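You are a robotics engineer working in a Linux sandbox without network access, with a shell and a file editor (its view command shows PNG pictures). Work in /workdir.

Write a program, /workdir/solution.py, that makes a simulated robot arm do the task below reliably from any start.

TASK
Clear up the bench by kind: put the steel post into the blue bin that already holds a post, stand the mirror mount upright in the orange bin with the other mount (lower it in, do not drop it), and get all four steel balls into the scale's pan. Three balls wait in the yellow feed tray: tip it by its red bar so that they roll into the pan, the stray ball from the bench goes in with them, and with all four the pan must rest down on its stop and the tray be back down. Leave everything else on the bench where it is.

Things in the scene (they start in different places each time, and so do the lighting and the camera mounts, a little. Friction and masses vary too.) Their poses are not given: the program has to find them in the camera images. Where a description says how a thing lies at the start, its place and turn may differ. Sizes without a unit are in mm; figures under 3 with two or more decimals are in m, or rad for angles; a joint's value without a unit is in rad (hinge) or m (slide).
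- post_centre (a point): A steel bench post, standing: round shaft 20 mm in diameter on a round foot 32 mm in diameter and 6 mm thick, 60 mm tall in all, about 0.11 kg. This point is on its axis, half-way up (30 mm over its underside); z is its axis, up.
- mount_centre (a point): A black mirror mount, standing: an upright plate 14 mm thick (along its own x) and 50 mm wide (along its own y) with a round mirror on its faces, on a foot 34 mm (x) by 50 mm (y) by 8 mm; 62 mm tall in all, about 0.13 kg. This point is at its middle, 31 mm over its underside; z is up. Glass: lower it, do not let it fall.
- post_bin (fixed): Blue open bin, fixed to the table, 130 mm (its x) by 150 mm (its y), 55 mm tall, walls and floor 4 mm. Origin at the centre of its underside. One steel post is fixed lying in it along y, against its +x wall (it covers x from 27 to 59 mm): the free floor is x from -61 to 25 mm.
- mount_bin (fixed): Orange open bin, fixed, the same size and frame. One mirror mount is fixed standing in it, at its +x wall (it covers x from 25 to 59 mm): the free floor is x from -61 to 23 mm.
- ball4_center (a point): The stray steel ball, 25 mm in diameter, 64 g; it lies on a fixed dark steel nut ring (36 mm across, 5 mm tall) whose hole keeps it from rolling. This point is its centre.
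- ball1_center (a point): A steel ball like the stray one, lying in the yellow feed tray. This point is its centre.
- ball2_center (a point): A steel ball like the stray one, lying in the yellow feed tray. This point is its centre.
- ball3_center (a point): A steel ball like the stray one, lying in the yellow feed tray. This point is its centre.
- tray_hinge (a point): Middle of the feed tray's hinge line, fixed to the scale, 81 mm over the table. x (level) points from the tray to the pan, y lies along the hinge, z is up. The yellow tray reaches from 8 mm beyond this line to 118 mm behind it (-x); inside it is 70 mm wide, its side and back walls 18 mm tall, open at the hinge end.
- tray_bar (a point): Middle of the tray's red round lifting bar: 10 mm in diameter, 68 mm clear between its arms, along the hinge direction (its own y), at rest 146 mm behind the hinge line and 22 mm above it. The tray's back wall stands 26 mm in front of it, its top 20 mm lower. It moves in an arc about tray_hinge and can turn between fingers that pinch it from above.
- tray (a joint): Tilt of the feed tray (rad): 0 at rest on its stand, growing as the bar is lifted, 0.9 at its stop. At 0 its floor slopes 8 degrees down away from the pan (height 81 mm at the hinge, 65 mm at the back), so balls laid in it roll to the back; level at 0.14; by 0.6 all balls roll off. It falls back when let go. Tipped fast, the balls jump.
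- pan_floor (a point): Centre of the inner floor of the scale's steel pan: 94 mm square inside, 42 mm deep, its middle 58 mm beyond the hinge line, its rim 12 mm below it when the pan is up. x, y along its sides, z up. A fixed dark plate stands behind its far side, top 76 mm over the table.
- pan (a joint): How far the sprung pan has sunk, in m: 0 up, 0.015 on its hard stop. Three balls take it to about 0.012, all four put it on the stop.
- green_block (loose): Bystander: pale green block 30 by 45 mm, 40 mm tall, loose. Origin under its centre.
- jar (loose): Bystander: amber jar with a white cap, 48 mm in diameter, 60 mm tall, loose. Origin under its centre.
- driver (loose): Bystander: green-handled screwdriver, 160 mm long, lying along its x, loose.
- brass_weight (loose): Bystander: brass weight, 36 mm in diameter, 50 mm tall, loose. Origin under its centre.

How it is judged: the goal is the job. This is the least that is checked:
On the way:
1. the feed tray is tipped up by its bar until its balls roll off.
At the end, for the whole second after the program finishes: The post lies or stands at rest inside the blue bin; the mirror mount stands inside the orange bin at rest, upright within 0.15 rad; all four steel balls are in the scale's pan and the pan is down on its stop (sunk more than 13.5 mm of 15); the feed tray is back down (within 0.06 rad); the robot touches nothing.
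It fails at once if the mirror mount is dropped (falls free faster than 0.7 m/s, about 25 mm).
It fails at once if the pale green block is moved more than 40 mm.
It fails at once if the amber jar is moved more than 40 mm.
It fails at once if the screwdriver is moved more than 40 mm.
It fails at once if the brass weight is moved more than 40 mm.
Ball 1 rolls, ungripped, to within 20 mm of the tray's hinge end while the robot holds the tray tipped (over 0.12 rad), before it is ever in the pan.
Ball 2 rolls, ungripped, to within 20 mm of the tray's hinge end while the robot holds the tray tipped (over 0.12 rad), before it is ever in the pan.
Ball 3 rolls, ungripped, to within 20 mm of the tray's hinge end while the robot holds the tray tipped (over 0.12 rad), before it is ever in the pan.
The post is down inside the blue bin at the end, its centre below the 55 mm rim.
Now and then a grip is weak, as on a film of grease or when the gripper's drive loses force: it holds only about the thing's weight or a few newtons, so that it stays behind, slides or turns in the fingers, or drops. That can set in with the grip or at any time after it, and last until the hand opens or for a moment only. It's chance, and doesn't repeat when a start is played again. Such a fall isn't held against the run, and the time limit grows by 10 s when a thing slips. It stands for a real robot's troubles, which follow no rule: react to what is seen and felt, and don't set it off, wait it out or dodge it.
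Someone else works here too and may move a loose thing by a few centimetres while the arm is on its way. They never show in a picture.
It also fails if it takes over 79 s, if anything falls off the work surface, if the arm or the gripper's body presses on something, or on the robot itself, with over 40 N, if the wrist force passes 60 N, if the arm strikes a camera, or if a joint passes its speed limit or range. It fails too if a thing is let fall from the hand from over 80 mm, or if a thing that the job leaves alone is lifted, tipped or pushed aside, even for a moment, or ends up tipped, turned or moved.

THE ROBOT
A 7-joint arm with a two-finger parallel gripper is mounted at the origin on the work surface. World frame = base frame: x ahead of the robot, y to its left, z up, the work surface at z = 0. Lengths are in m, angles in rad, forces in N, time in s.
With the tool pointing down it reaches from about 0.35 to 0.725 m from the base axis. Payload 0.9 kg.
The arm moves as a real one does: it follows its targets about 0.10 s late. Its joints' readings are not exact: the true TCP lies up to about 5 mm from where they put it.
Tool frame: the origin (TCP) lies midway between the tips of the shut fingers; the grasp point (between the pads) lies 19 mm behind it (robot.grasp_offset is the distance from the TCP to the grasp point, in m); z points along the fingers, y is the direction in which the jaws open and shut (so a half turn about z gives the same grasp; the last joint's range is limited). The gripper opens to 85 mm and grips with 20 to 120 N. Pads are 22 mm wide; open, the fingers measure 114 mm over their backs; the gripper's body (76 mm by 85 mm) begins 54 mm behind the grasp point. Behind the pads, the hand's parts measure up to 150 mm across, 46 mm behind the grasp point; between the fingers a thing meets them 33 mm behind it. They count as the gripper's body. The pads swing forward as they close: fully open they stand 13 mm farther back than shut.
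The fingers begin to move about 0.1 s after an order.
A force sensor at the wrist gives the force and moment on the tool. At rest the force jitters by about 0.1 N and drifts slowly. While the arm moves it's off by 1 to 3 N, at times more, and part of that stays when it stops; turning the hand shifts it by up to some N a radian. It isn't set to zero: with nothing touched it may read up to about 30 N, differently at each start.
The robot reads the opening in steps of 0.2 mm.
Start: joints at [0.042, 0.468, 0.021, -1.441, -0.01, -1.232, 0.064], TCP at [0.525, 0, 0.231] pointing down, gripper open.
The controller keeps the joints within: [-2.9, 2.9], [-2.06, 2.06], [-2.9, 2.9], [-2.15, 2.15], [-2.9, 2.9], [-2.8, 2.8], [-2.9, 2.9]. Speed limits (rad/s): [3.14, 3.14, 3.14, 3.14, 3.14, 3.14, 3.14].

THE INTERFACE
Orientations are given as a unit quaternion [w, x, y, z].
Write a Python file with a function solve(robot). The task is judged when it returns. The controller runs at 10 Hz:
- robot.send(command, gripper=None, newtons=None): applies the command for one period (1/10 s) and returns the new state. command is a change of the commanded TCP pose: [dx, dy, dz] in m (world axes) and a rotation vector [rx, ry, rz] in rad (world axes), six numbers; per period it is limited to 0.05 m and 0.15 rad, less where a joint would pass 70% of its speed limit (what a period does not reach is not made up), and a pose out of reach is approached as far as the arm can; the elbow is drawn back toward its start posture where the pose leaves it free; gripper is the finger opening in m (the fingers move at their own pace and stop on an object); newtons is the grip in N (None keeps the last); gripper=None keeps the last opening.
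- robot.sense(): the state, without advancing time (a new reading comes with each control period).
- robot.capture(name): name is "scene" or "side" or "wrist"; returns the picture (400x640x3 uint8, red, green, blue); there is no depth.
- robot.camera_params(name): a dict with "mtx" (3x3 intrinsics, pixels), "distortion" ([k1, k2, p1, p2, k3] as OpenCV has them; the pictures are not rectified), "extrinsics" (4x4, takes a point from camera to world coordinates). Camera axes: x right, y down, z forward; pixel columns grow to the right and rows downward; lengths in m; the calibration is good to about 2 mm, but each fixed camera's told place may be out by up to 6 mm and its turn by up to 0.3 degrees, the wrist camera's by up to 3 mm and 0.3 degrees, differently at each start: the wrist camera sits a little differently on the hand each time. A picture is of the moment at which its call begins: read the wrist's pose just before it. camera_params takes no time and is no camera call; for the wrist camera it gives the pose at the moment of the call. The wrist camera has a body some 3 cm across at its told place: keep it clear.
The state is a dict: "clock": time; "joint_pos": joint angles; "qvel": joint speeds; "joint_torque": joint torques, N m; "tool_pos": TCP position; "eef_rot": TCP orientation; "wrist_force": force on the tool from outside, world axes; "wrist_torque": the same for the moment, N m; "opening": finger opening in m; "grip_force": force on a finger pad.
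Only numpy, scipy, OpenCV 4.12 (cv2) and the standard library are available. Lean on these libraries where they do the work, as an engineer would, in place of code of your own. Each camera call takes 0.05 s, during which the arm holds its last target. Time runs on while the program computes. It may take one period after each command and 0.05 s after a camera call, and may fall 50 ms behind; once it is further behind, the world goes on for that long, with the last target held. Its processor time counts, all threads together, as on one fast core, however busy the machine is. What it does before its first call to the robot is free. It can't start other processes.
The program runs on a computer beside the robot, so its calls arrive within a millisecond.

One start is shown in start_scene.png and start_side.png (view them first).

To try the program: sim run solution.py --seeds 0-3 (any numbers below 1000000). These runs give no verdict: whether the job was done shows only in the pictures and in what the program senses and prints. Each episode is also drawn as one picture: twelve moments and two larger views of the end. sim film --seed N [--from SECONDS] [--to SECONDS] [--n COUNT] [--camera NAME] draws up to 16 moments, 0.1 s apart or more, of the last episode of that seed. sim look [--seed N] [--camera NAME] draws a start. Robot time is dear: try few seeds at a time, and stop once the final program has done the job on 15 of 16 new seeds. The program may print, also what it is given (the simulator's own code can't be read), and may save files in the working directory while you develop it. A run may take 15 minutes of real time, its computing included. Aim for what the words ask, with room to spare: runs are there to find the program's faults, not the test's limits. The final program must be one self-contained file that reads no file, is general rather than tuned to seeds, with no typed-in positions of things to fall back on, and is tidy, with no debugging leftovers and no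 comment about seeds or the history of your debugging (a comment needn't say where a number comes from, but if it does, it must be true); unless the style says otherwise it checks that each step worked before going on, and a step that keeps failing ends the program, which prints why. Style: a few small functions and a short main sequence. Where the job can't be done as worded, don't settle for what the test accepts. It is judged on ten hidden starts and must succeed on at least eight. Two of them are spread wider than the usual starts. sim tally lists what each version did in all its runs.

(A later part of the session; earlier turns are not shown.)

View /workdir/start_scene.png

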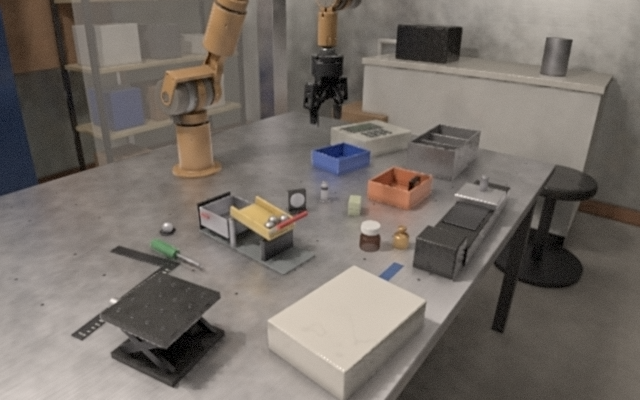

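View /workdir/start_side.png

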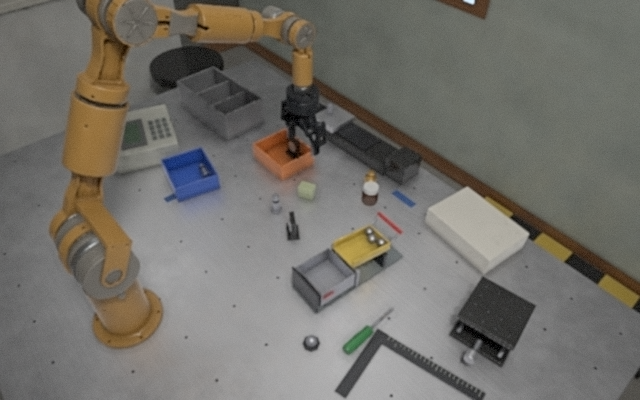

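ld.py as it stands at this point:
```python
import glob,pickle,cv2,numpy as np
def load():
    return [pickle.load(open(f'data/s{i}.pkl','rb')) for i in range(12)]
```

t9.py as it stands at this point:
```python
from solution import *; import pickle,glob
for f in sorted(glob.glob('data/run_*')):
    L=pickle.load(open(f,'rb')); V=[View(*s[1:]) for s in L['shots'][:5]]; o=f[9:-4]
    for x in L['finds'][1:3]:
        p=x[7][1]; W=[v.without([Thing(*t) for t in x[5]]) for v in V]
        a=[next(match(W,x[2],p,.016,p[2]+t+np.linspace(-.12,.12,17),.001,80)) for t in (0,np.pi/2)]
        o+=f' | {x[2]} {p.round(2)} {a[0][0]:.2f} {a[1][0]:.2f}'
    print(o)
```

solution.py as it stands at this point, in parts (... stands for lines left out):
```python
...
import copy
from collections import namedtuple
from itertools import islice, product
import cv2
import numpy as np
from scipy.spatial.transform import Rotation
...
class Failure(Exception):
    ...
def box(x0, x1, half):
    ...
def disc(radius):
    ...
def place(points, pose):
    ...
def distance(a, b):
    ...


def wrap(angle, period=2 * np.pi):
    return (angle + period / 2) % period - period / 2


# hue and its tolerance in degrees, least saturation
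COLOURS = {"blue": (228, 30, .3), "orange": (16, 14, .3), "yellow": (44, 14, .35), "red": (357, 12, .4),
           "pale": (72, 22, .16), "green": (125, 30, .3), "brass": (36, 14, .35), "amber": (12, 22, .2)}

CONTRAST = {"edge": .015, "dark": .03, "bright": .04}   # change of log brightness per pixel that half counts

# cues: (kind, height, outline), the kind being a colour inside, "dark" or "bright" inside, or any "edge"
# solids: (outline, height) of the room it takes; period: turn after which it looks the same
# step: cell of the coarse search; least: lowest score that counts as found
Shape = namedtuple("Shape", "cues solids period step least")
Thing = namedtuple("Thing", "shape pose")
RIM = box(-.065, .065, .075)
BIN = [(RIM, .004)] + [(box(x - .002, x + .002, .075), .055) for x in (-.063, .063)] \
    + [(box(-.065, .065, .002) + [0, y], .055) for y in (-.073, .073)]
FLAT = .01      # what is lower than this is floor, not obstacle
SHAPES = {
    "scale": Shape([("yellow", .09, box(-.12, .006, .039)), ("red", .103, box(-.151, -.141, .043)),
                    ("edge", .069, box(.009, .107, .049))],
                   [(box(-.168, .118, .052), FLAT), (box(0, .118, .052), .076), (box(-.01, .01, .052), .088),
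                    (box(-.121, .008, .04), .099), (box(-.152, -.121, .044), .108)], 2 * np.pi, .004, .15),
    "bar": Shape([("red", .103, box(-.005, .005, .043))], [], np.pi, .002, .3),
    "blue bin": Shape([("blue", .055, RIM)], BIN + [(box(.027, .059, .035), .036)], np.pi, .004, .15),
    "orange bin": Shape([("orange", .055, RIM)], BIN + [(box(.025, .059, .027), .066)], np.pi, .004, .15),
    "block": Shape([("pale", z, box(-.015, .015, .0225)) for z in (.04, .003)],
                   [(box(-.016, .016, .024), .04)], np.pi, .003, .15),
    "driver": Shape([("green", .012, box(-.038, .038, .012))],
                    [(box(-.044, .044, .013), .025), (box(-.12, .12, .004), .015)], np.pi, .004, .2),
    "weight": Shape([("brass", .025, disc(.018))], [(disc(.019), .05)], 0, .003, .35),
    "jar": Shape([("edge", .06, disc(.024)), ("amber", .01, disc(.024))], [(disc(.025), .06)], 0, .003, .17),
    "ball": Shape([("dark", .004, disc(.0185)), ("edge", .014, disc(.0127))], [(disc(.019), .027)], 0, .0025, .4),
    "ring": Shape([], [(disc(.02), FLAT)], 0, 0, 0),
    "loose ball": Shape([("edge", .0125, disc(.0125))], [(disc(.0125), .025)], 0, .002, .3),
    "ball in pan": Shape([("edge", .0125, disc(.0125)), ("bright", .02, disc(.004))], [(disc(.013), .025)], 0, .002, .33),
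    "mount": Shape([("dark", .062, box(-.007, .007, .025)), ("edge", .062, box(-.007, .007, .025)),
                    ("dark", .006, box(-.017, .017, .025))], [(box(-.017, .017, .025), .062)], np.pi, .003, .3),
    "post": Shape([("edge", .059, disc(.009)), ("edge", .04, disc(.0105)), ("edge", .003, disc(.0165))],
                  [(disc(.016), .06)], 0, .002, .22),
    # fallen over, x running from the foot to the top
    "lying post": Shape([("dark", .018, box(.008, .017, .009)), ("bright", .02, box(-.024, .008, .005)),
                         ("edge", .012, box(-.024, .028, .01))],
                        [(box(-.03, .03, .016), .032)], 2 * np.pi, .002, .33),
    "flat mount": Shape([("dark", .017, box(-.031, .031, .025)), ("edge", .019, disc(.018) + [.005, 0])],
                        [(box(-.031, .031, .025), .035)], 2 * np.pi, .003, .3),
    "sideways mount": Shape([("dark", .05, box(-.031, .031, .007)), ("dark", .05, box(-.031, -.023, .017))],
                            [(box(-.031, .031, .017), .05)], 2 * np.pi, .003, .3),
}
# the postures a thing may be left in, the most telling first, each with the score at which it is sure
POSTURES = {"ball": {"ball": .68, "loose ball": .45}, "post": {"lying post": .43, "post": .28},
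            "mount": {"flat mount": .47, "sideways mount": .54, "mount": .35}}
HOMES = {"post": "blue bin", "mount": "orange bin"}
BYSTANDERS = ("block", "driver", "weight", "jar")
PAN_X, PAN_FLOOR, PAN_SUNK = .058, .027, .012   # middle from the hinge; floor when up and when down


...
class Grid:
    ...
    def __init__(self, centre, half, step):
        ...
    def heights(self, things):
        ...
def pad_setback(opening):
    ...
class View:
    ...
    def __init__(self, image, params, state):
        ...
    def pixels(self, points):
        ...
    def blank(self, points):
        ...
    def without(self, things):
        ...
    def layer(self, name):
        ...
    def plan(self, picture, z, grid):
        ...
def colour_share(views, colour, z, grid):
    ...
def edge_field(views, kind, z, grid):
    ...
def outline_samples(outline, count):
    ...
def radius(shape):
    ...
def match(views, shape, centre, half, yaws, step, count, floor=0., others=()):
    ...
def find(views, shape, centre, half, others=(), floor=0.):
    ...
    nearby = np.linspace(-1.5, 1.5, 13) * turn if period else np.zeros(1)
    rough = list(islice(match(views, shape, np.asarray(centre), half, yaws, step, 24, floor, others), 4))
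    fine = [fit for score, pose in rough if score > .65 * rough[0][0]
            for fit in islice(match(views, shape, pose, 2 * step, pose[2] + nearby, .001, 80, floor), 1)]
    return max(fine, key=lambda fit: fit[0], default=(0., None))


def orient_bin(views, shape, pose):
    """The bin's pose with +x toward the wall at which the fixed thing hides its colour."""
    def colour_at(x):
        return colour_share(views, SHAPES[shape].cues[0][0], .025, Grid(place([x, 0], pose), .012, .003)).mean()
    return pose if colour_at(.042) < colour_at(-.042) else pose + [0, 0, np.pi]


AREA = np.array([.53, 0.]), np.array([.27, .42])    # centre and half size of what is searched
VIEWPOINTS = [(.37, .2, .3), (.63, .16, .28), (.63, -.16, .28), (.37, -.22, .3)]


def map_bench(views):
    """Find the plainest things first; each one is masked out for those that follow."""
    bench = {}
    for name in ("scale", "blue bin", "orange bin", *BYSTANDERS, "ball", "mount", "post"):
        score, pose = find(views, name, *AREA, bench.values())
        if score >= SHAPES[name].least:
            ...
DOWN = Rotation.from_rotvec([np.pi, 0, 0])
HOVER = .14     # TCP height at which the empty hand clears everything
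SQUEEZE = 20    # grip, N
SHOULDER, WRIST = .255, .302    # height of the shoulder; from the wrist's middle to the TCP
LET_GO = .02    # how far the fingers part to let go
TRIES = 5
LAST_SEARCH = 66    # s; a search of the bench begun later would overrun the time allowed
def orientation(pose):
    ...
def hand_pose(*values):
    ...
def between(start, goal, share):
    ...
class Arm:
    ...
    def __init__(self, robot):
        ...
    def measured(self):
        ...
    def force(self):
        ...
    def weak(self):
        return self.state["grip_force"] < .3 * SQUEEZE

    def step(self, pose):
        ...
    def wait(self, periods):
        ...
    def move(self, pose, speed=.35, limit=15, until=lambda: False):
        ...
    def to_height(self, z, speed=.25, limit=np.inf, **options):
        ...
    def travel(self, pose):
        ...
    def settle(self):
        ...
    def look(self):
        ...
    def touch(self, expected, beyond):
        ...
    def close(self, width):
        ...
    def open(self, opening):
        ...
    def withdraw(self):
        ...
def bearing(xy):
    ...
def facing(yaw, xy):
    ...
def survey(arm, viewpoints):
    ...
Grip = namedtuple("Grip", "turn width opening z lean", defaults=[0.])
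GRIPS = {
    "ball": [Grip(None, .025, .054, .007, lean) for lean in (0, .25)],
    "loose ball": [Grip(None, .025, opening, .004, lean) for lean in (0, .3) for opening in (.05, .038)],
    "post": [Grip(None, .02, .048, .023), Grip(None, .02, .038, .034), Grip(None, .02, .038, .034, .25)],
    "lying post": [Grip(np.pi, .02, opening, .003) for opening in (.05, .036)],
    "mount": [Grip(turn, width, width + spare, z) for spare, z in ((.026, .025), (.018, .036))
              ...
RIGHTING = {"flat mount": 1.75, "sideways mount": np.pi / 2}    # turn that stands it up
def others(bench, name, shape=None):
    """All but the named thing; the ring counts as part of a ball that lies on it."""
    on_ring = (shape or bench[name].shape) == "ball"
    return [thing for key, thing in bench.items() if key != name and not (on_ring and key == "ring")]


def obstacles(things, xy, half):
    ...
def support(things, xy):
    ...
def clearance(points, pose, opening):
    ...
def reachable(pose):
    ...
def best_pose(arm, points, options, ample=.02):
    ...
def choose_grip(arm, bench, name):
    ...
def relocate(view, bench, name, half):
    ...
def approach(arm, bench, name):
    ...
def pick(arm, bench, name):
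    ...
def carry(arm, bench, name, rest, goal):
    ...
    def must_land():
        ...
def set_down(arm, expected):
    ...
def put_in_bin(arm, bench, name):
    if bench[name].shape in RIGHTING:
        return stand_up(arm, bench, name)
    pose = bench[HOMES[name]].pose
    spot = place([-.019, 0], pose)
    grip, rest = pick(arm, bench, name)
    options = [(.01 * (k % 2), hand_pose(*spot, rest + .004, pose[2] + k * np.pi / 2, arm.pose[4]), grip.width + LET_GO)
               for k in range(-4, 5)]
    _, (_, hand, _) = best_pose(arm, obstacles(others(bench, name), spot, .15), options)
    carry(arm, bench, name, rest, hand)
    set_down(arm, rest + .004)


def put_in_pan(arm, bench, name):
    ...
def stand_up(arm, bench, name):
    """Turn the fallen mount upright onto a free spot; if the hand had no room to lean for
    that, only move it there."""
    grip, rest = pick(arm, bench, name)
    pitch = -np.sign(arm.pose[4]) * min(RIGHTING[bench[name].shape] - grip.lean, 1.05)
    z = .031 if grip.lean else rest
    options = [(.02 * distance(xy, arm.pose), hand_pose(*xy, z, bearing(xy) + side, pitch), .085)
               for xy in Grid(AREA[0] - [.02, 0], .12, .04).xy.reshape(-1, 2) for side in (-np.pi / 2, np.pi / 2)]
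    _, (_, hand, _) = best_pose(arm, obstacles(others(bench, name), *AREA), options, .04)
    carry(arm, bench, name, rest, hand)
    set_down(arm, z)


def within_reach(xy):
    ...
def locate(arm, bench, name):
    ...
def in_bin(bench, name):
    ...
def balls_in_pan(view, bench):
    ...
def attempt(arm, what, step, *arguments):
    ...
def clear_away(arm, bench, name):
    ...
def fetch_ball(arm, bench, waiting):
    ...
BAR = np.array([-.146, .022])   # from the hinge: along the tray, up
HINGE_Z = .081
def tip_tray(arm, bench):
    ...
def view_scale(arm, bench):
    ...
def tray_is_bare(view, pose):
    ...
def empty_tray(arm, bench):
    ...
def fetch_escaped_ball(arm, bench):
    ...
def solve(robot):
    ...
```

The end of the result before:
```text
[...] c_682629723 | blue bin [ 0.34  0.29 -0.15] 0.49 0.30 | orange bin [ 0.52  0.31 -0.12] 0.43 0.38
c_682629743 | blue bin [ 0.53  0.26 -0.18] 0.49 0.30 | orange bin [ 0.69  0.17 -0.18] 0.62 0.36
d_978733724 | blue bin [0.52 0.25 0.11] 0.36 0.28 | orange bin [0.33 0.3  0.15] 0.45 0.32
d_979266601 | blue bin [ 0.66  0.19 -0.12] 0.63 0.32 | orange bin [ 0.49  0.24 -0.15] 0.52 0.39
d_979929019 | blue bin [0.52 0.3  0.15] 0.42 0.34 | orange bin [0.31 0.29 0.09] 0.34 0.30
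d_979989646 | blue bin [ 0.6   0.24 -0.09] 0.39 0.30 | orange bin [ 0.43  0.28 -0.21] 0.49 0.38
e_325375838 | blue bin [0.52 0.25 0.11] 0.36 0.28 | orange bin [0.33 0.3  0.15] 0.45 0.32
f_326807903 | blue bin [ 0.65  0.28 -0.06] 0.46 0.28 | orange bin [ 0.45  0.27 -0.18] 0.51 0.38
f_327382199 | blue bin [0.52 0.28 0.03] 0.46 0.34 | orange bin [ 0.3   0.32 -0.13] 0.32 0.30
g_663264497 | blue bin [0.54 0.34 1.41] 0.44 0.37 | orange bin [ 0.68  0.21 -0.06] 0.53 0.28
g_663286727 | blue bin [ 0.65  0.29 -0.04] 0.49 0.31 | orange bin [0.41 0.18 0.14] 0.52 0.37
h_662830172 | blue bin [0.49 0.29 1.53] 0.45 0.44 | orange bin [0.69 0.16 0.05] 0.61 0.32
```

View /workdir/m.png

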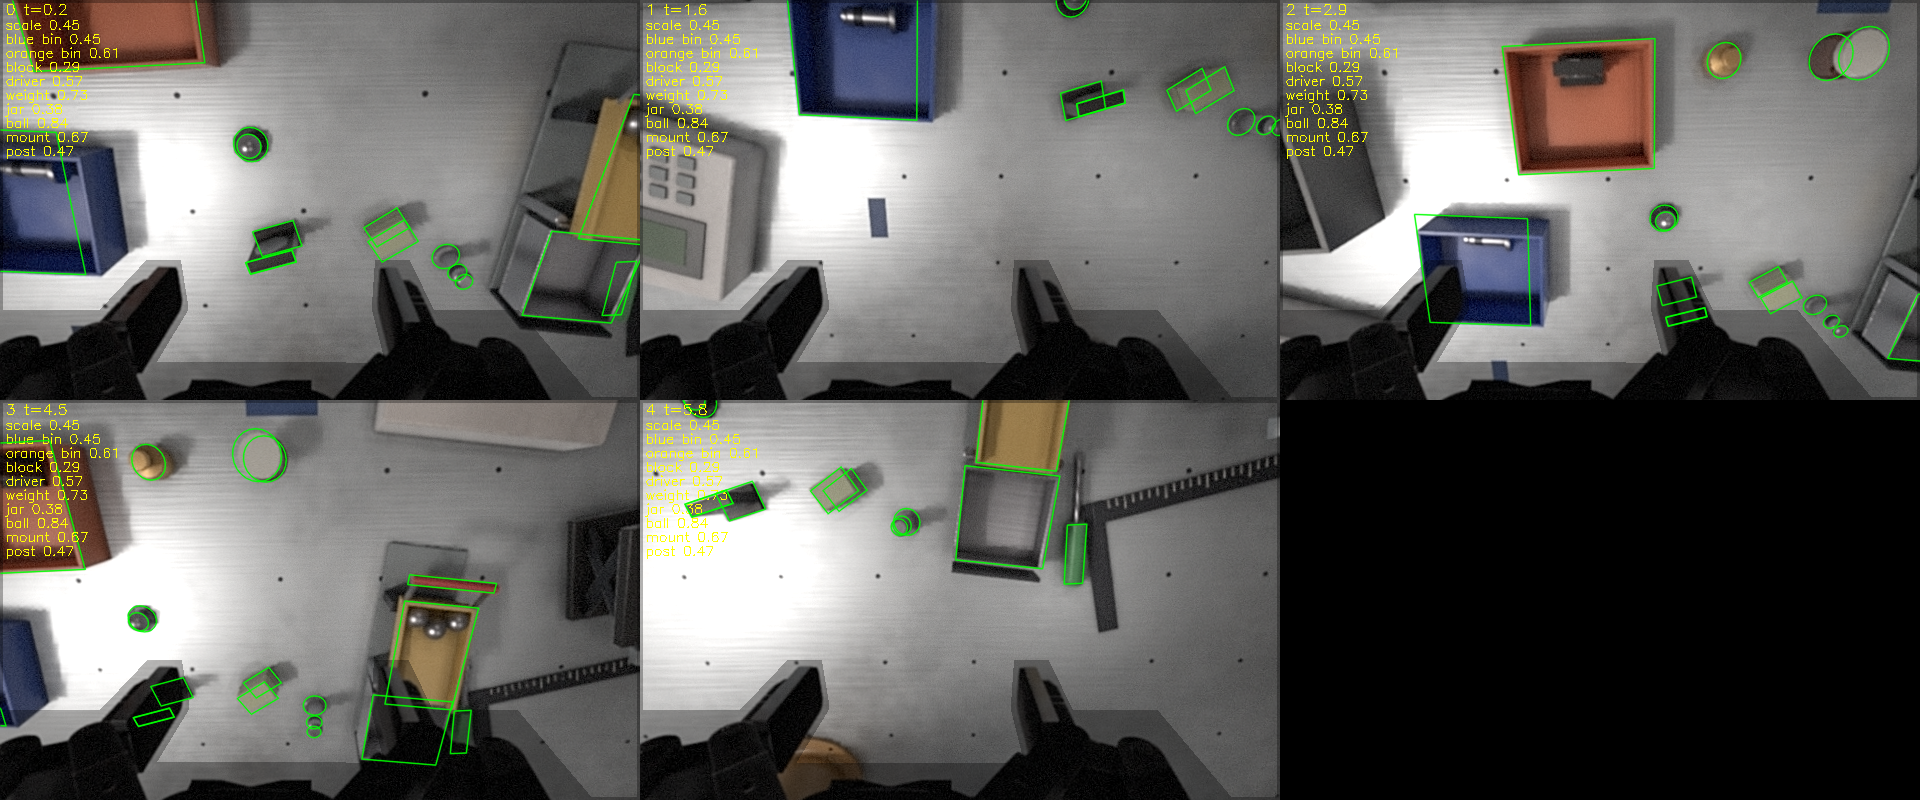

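```bash
cd /workdir; cat > t9.py <<'E'
from solution import *; import pickle,glob
from ld import load
from multiprocessing import Pool
sets=[pickle.load(open(f,'rb'))['shots'][:5] for f in sorted(glob.glob('data/run_[dfgh]*'))]+[S[1:] for S in load()]
def opts(c):
    inner=(c,.018,box(.033,.053,.028)[::-1]) if c=='blue' else (c,.035,box(.033,.051,.025)[::-1])
    t,b,e,e2=(c,.055,RIM),(c,.001,RIM),('edge',.055,RIM),('edge',.055,box(-.061,.061,.071))
    return {'tb':[t,b],'te':[t,e2],'tbi':[t,b,inner],'tei':[t,e2,inner],'tbei':[t,b,e2,inner]}
def ev(S):
    V=[View(*s[1:]) for s in S]; R={}
    for c in('blue','orange'):
        n=c+' bin'; SHAPES[n]=SHAPES[n]._replace(cues=[(c,.055,RIM)]); p=find(V,n,*AREA)[1]; p[2]=wrap(p[2],np.pi/2)
        for k,cu in opts(c).items():
            SHAPES[n]=SHAPES[n]._replace(cues=cu)
            a=[next(match(V,n,p,.02,p[2]+t*np.pi/2+np.linspace(-.06,.06,5),.002,60))[0] for t in range(4)]
            R.setdefault(k,[]).append((a[0],a[0]/max(a[1],a[3]),a[0]/a[2]))
    return R
with Pool(4) as P: O=P.map(ev,sets)
for k in O[0]:
    r=np.array([x for o in O for x in o[k]]); print(k,*[np.sort(r[:,j])[:4].round(2) for j in range(3)])
E
OPENBLAS_NUM_THREADS=1 python3 t9.py
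```

```text
tb [0.12 0.17 0.19 0.2 ] [0.8  0.98 1.14 1.16] [1. 1. 1. 1.]
te [0.35 0.39 0.42 0.44] [1.06 1.13 1.15 1.25] [1. 1. 1. 1.]
tbi [0.12 0.14 0.15 0.17] [0.91 1.03 1.43 1.44] [1.59 1.66 1.8  1.87]
tei [0.18 0.2  0.21 0.25] [0.93 0.99 1.01 1.11] [1.46 1.54 1.57 1.64]
tbei [0.15 0.17 0.19 0.24] [0.96 1.13 1.48 1.51] [1.28 1.35 1.38 1.42]
```

```bash
cd /workdir; cat >> t9.py <<'E'
r=np.array([x for o in O for x in o['tbei']]); rows=[]
for j in np.argsort(r[:,1])[:4]:
    print(j//2,j%2,r[j],[O[j//2][k][j%2][1] for k in O[0]]); rows.append(np.hstack([s[1][:,:,::-1] for s in sets[j//2][:3]]))
cv2.imwrite('m.png',np.vstack(rows))
E
OPENBLAS_NUM_THREADS=1 python3 t9.py
```

View /workdir/m.png

```text
tb [0.12 0.17 0.19 0.2 ] [0.8  0.98 1.14 1.16] [1. 1. 1. 1.]
te [0.35 0.39 0.42 0.44] [1.06 1.13 1.15 1.25] [1. 1. 1. 1.]
tbi [0.12 0.14 0.15 0.17] [0.91 1.03 1.43 1.44] [1.59 1.66 1.8  1.87]
tei [0.18 0.2  0.21 0.25] [0.93 0.99 1.01 1.11] [1.46 1.54 1.57 1.64]
tbei [0.15 0.17 0.19 0.24] [0.96 1.13 1.48 1.51] [1.28 1.35 1.38 1.42]
12 1 [0.1657475  0.96175781 1.42352918] [0.9771434410723496, 1.0567467602140281, 1.0292824890013672, 0.9276153522120977, 0.961757806217205]
0 1 [0.19041421 1.12540314 1.54243031] [1.1871370486374937, 1.639917332283015, 0.9055397492261061, 0.9902325294135292, 1.1254031362959303]
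3 1 [0.23631326 1.48116372 1.34504805] [1.5763933702423392, 1.6385256419153986, 1.6384119795479768, 1.1136157060630418, 1.4811637224157863]
18 1 [0.152919   1.50740733 1.28290942] [1.23531020789604, 1.250527454299741, 1.443333848223715, 1.0113642458412628, 1.5074073274116042]
```

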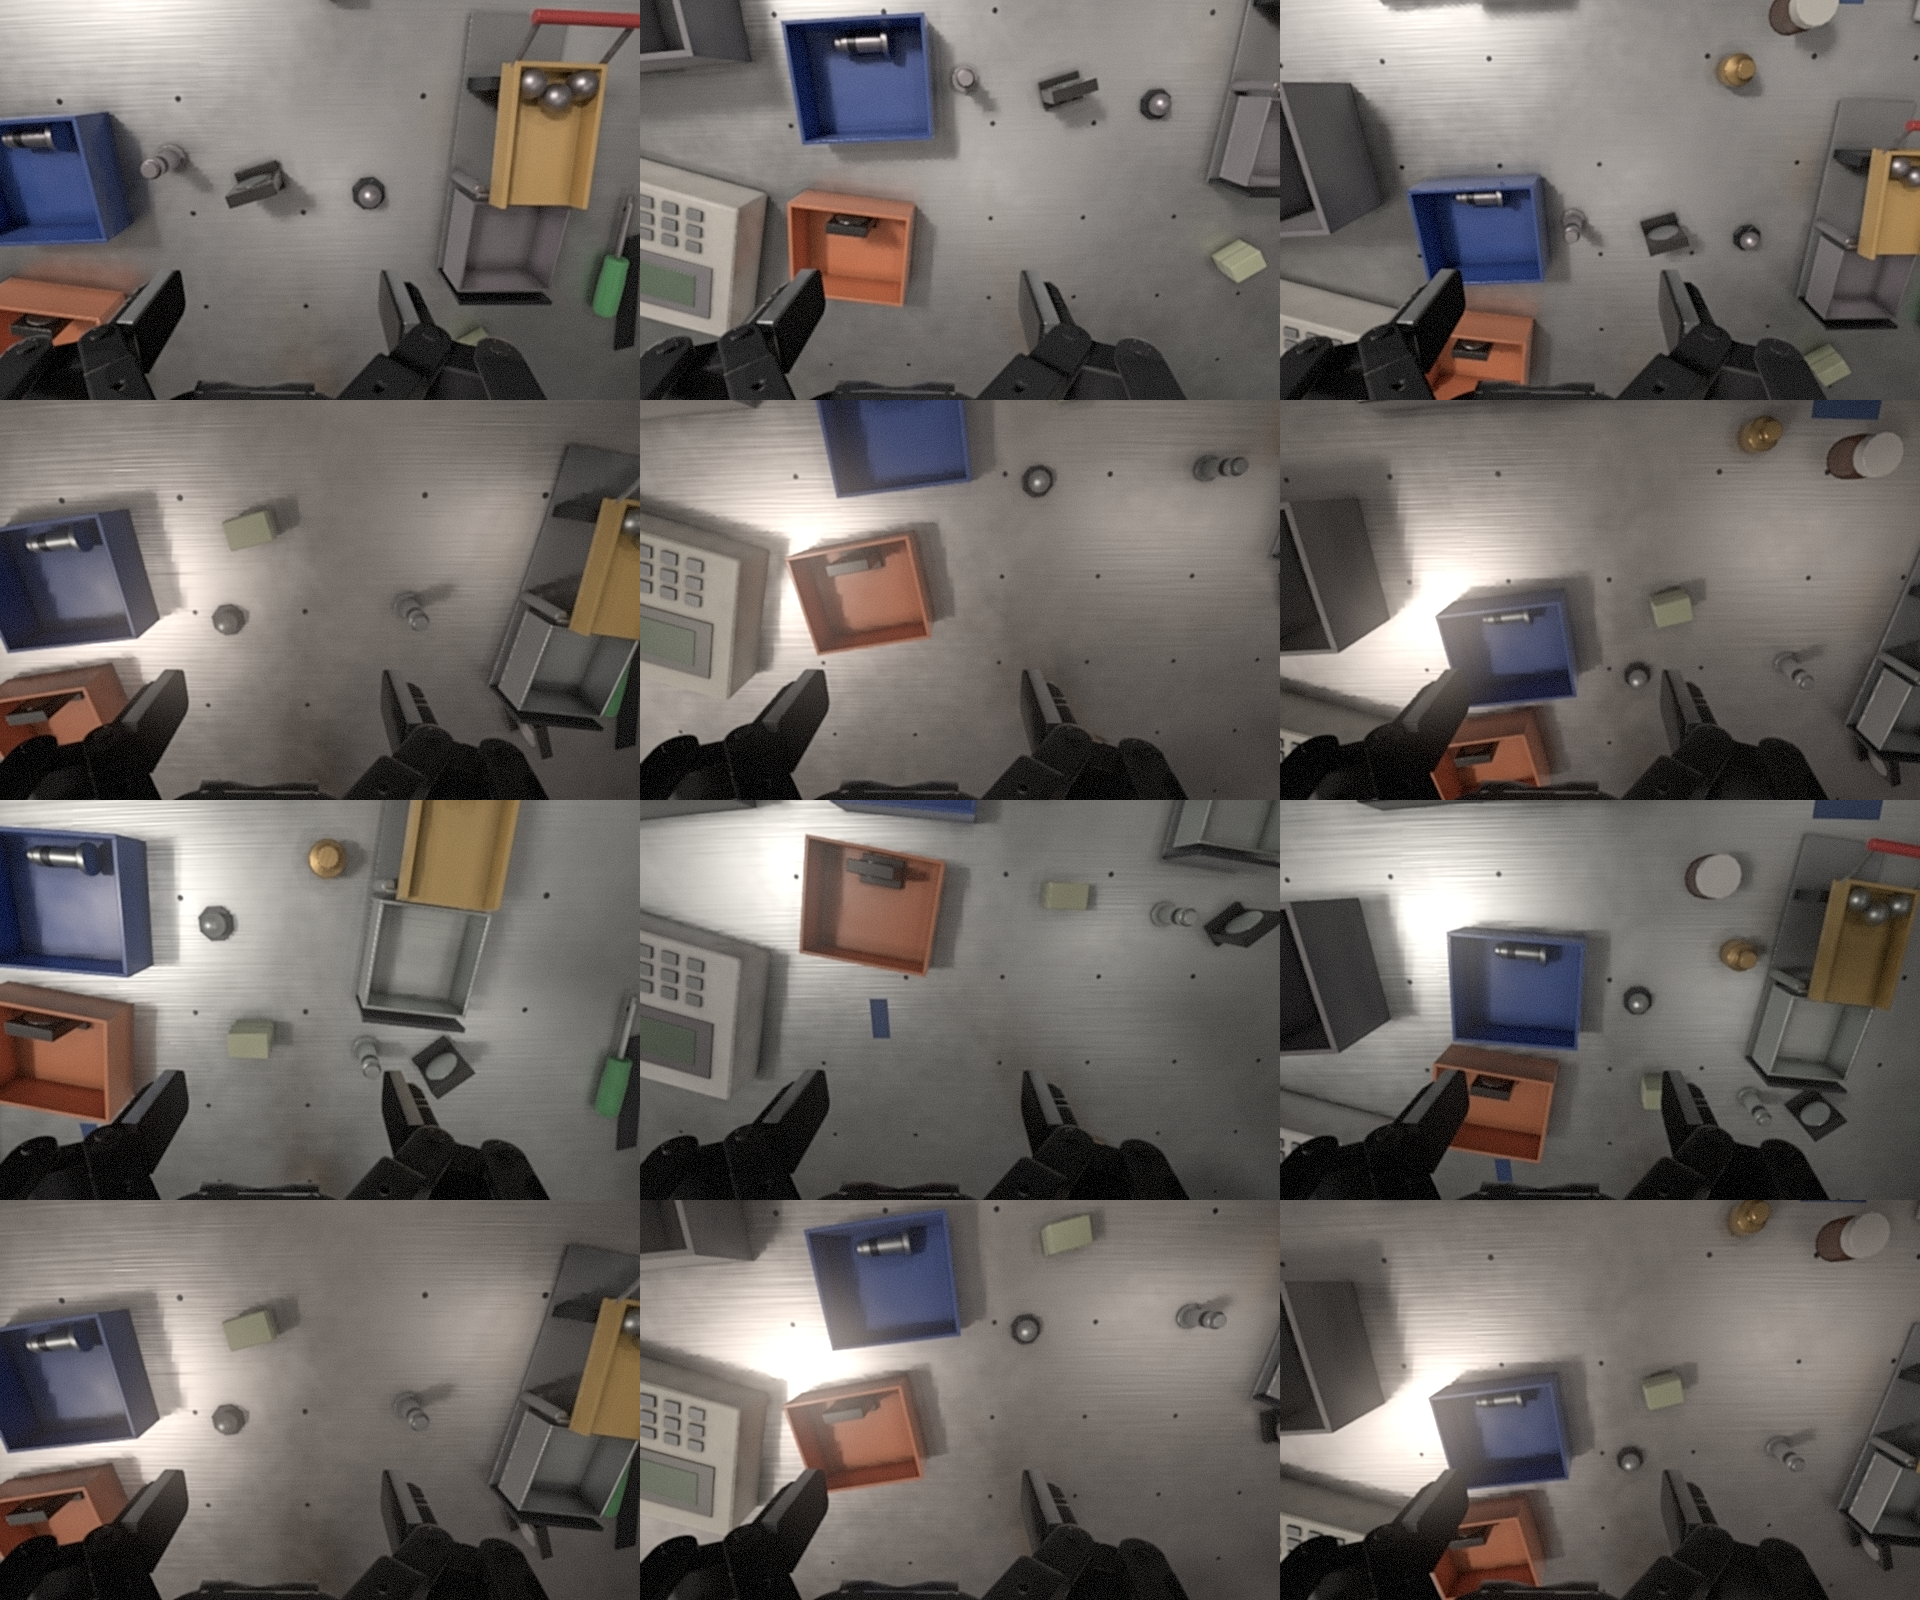

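```bash
cd /workdir; python3 - <<'E'
s=open('solution.py').read()
def rep(a,b):
    global s
    assert s.count(a)>=1,a
    s=s.replace(a,b)
rep('"blue": (228, 30, .3), "orange": (16, 14, .3)','"blue": (228, 30, .26), "orange": (16, 14, .26)')
rep('RIM = box(-.065, .065, .075)','RIM, MOUTH = box(-.065, .065, .075), box(-.061, .061, .071)')
rep('Shape([("blue", .055, RIM)], BIN','Shape([("blue", .055, RIM), ("edge", .055, MOUTH)],\n                      BIN')
rep('Shape([("orange", .055, RIM)], BIN','Shape([("orange", .055, RIM), ("edge", .055, MOUTH)],\n                        BIN')
a=s.index("def orient_bin"); b=s.index("AREA =")
s=s[:a]+'''def orient_bin(views, shape, pose):
    """Refit a bin with +x toward the wall at which the fixed thing hides its colour."""
    colour, height = SHAPES[shape].cues[0][0], SHAPES[shape].solids[-1][1] * .6

    def colour_toward(yaw):
        return colour_share(views, colour, height, Grid(place([.042, 0], (*pose[:2], yaw)), .014, .002)).mean()

    yaw = min(pose[2] + np.arange(4) * np.pi / 2, key=colour_toward)
    return next(match(views, shape, pose, .02, wrap(yaw) + np.linspace(-.06, .06, 9), .001, 60))[1]


'''+s[b:]
rep("[(.37, .2, .3), (.63, .16, .28),","[(.34, .27, .3), (.61, .22, .28),")
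rep('''    """All but the named thing; the ring counts as part of a ball that lies on it."""
    on_ring = (shape or bench[name].shape) == "ball"
    return [thing for key, thing in bench.items() if key != name and not (on_ring and key == "ring")]''','''    """All but the named thing. The flat nut ring counts only for the shapes it could be taken for."""
    ring = (shape or bench[name].shape) in ("loose ball", "post")
    return [thing for key, thing in bench.items() if key != name and (ring or key != "ring")]''')
rep("2 * np.pi, .002, .33)","2 * np.pi, .002, .24)")
rep('"lying post": .43','"lying post": .41')
rep("< .3 * SQUEEZE","< .6 * SQUEEZE")
a=s.index("    options = [(.02 * distance(xy"); b=s.index("    carry(arm, bench, name, rest, hand)\n    set_down(arm, z)")
s=s[:a]+'''    points = obstacles([thing for key, thing in bench.items() if key != name], *AREA)
    spots = [xy for xy in Grid(AREA[0], (.12, .16), .04).xy.reshape(-1, 2) if np.hypot(*(points[:, :2] - xy).T).min() > .05]
    options = [(.02 * distance(xy, arm.pose), hand_pose(*xy, z, bearing(xy) + side, pitch), .085)
               for xy in spots for side in (-2, -1.6, -1.2, 1.2, 1.6, 2)]
    _, (_, hand, _) = best_pose(arm, points, options, .025)
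'''+s[b:]
open('solution.py','w').write(s)
E
cat > t9.py <<'E'
from solution import *; import pickle,glob
from ld import load
from multiprocessing import Pool
sets=[pickle.load(open(f,'rb'))['shots'][:5] for f in sorted(glob.glob('data/run_[b-z]*'))]+[S[1:] for S in load()]
def ev(S):
    V=[View(*s[1:]) for s in S]; o=''
    for c in('blue','orange'):
        n=c+' bin'; s,p=find(V,n,*AREA); q=orient_bin(V,n,p); h=SHAPES[n].solids[-1][1]*.6
        sh=np.sort([colour_share(V,c,h,Grid(place([.042,0],(*p[:2],p[2]+k*np.pi/2)),.014,.002)).mean() for k in range(4)])
        o+=f'{s:.2f} {p[2]:5.2f} {q.round(3)} {sh[:2].round(2)}\t'
    return o
with Pool(4) as P: print(*P.map(ev,sets),sep='\n')
E
OPENBLAS_NUM_THREADS=1 python3 t9.py
```

```text
0.52  0.12 [0.515 0.252 0.107] [0.22 0.72]	0.46  0.15 [0.332 0.314 1.738] [0.62 0.65]	
0.60 -0.04 [ 0.355  0.261 -0.044] [0.8  0.98]	0.50 -0.06 [ 0.584  0.253 -0.059] [0.63 1.  ]	
0.51 -0.15 [ 0.336  0.288 -0.15 ] [0.85 1.  ]	0.44 -0.10 [ 0.522  0.314 -0.12 ] [0.7 1. ]	
0.56 -0.17 [ 0.532  0.26  -0.15 ] [0.57 1.  ]	0.69 -0.18 [ 0.688  0.166 -0.18 ] [0.24 0.89]	
0.53  0.12 [0.515 0.252 0.107] [0.22 0.72]	0.46  0.15 [0.333 0.314 1.738] [0.62 0.65]	
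0.66 -0.12 [ 0.66   0.194 -0.12 ] [0.55 1.  ]	0.58 -0.13 [ 0.486  0.239 -0.135] [0.49 1.  ]	
0.48  0.15 [0.522 0.304 0.152] [0.62 1.  ]	0.45  0.09 [0.313 0.289 0.092] [0.76 1.  ]	
0.54 -0.09 [ 0.594  0.236 -0.105] [0.41 0.71]	0.61 -0.20 [ 0.429  0.283 -0.195] [0.58 0.84]	
0.53  0.12 [0.515 0.252 0.107] [0.22 0.72]	0.46  0.15 [0.333 0.314 1.738] [0.62 0.65]	
0.53 -0.06 [ 0.651  0.276 -0.074] [0.61 0.99]	0.64 -0.18 [ 0.448  0.268 -0.18 ] [0.62 1.  ]	
0.52  0.03 [0.515 0.279 0.031] [0.54 1.  ]	0.41 -0.13 [ 0.301  0.313 -0.135] [0.59 1.  ]	
0.42 -0.17 [ 0.524  0.327 -0.165] [0.74 1.  ]	0.55 -0.06 [ 0.677  0.206 -0.074] [0.22 1.  ]	
0.51 -0.04 [ 0.649  0.288 -0.044] [0.62 1.  ]	0.60  0.15 [0.408 0.185 0.152] [0.69 1.  ]	
0.53 -0.06 [ 0.484  0.284 -0.059] [0.57 0.94]	0.65  0.05 [0.687 0.16  0.046] [0.23 1.  ]	
0.47 -0.20 [ 0.317  0.292 -0.21 ] [0.87 1.  ]	0.52  0.09 [0.537 0.314 0.092] [0.44 0.97]	
0.59  0.18 [0.691 0.177 0.182] [0.62 1.  ]	0.63 -0.01 [ 0.517  0.245 -0.029] [0.59 1.  ]	
0.68 -0.17 [ 0.532  0.26  -0.165] [0.55 1.  ]	0.67 -0.17 [ 0.687  0.166 -0.18 ] [0.25 0.76]	
0.63  0.05 [0.515 0.281 0.046] [0.52 1.  ]	0.33 -0.12 [ 0.301  0.313 -0.135] [0.67 0.99]	
0.47 -0.17 [ 0.338  0.288 -0.165] [0.84 1.  ]	0.56 -0.12 [ 0.522  0.314 -0.12 ] [0.46 1.  ]	
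0.51 -0.06 [ 0.65   0.276 -0.059] [0.62 1.  ]	0.65 -0.17 [ 0.448  0.267 -0.18 ] [0.63 1.  ]	
0.57 -0.04 [ 0.355  0.26  -0.044] [0.8 1. ]	0.61 -0.06 [ 0.584  0.254 -0.059] [0.64 1.  ]	
0.58 -0.10 [ 0.553  0.291 -0.105] [0.61 1.  ]	0.49  0.14 [0.366 0.272 0.137] [0.54 1.  ]	
0.60  0.12 [0.391 0.265 0.107] [0.69 1.  ]	0.63 -0.04 [ 0.575  0.237 -0.044] [0.56 1.  ]	
0.53  0.12 [0.515 0.252 0.107] [0.34 0.56]	0.39  0.17 [0.324 0.302 0.182] [0.59 0.92]	
0.58 -0.13 [ 0.383  0.223 -0.135] [0.74 0.9 ]	0.49  0.15 [0.567 0.32  0.152] [0.58 1.  ]	
0.55 -0.18 [ 0.335  0.252 -0.18 ] [0.89 1.  ]	0.63 -0.13 [ 0.5    0.259 -0.135] [0.53 1.  ]
```

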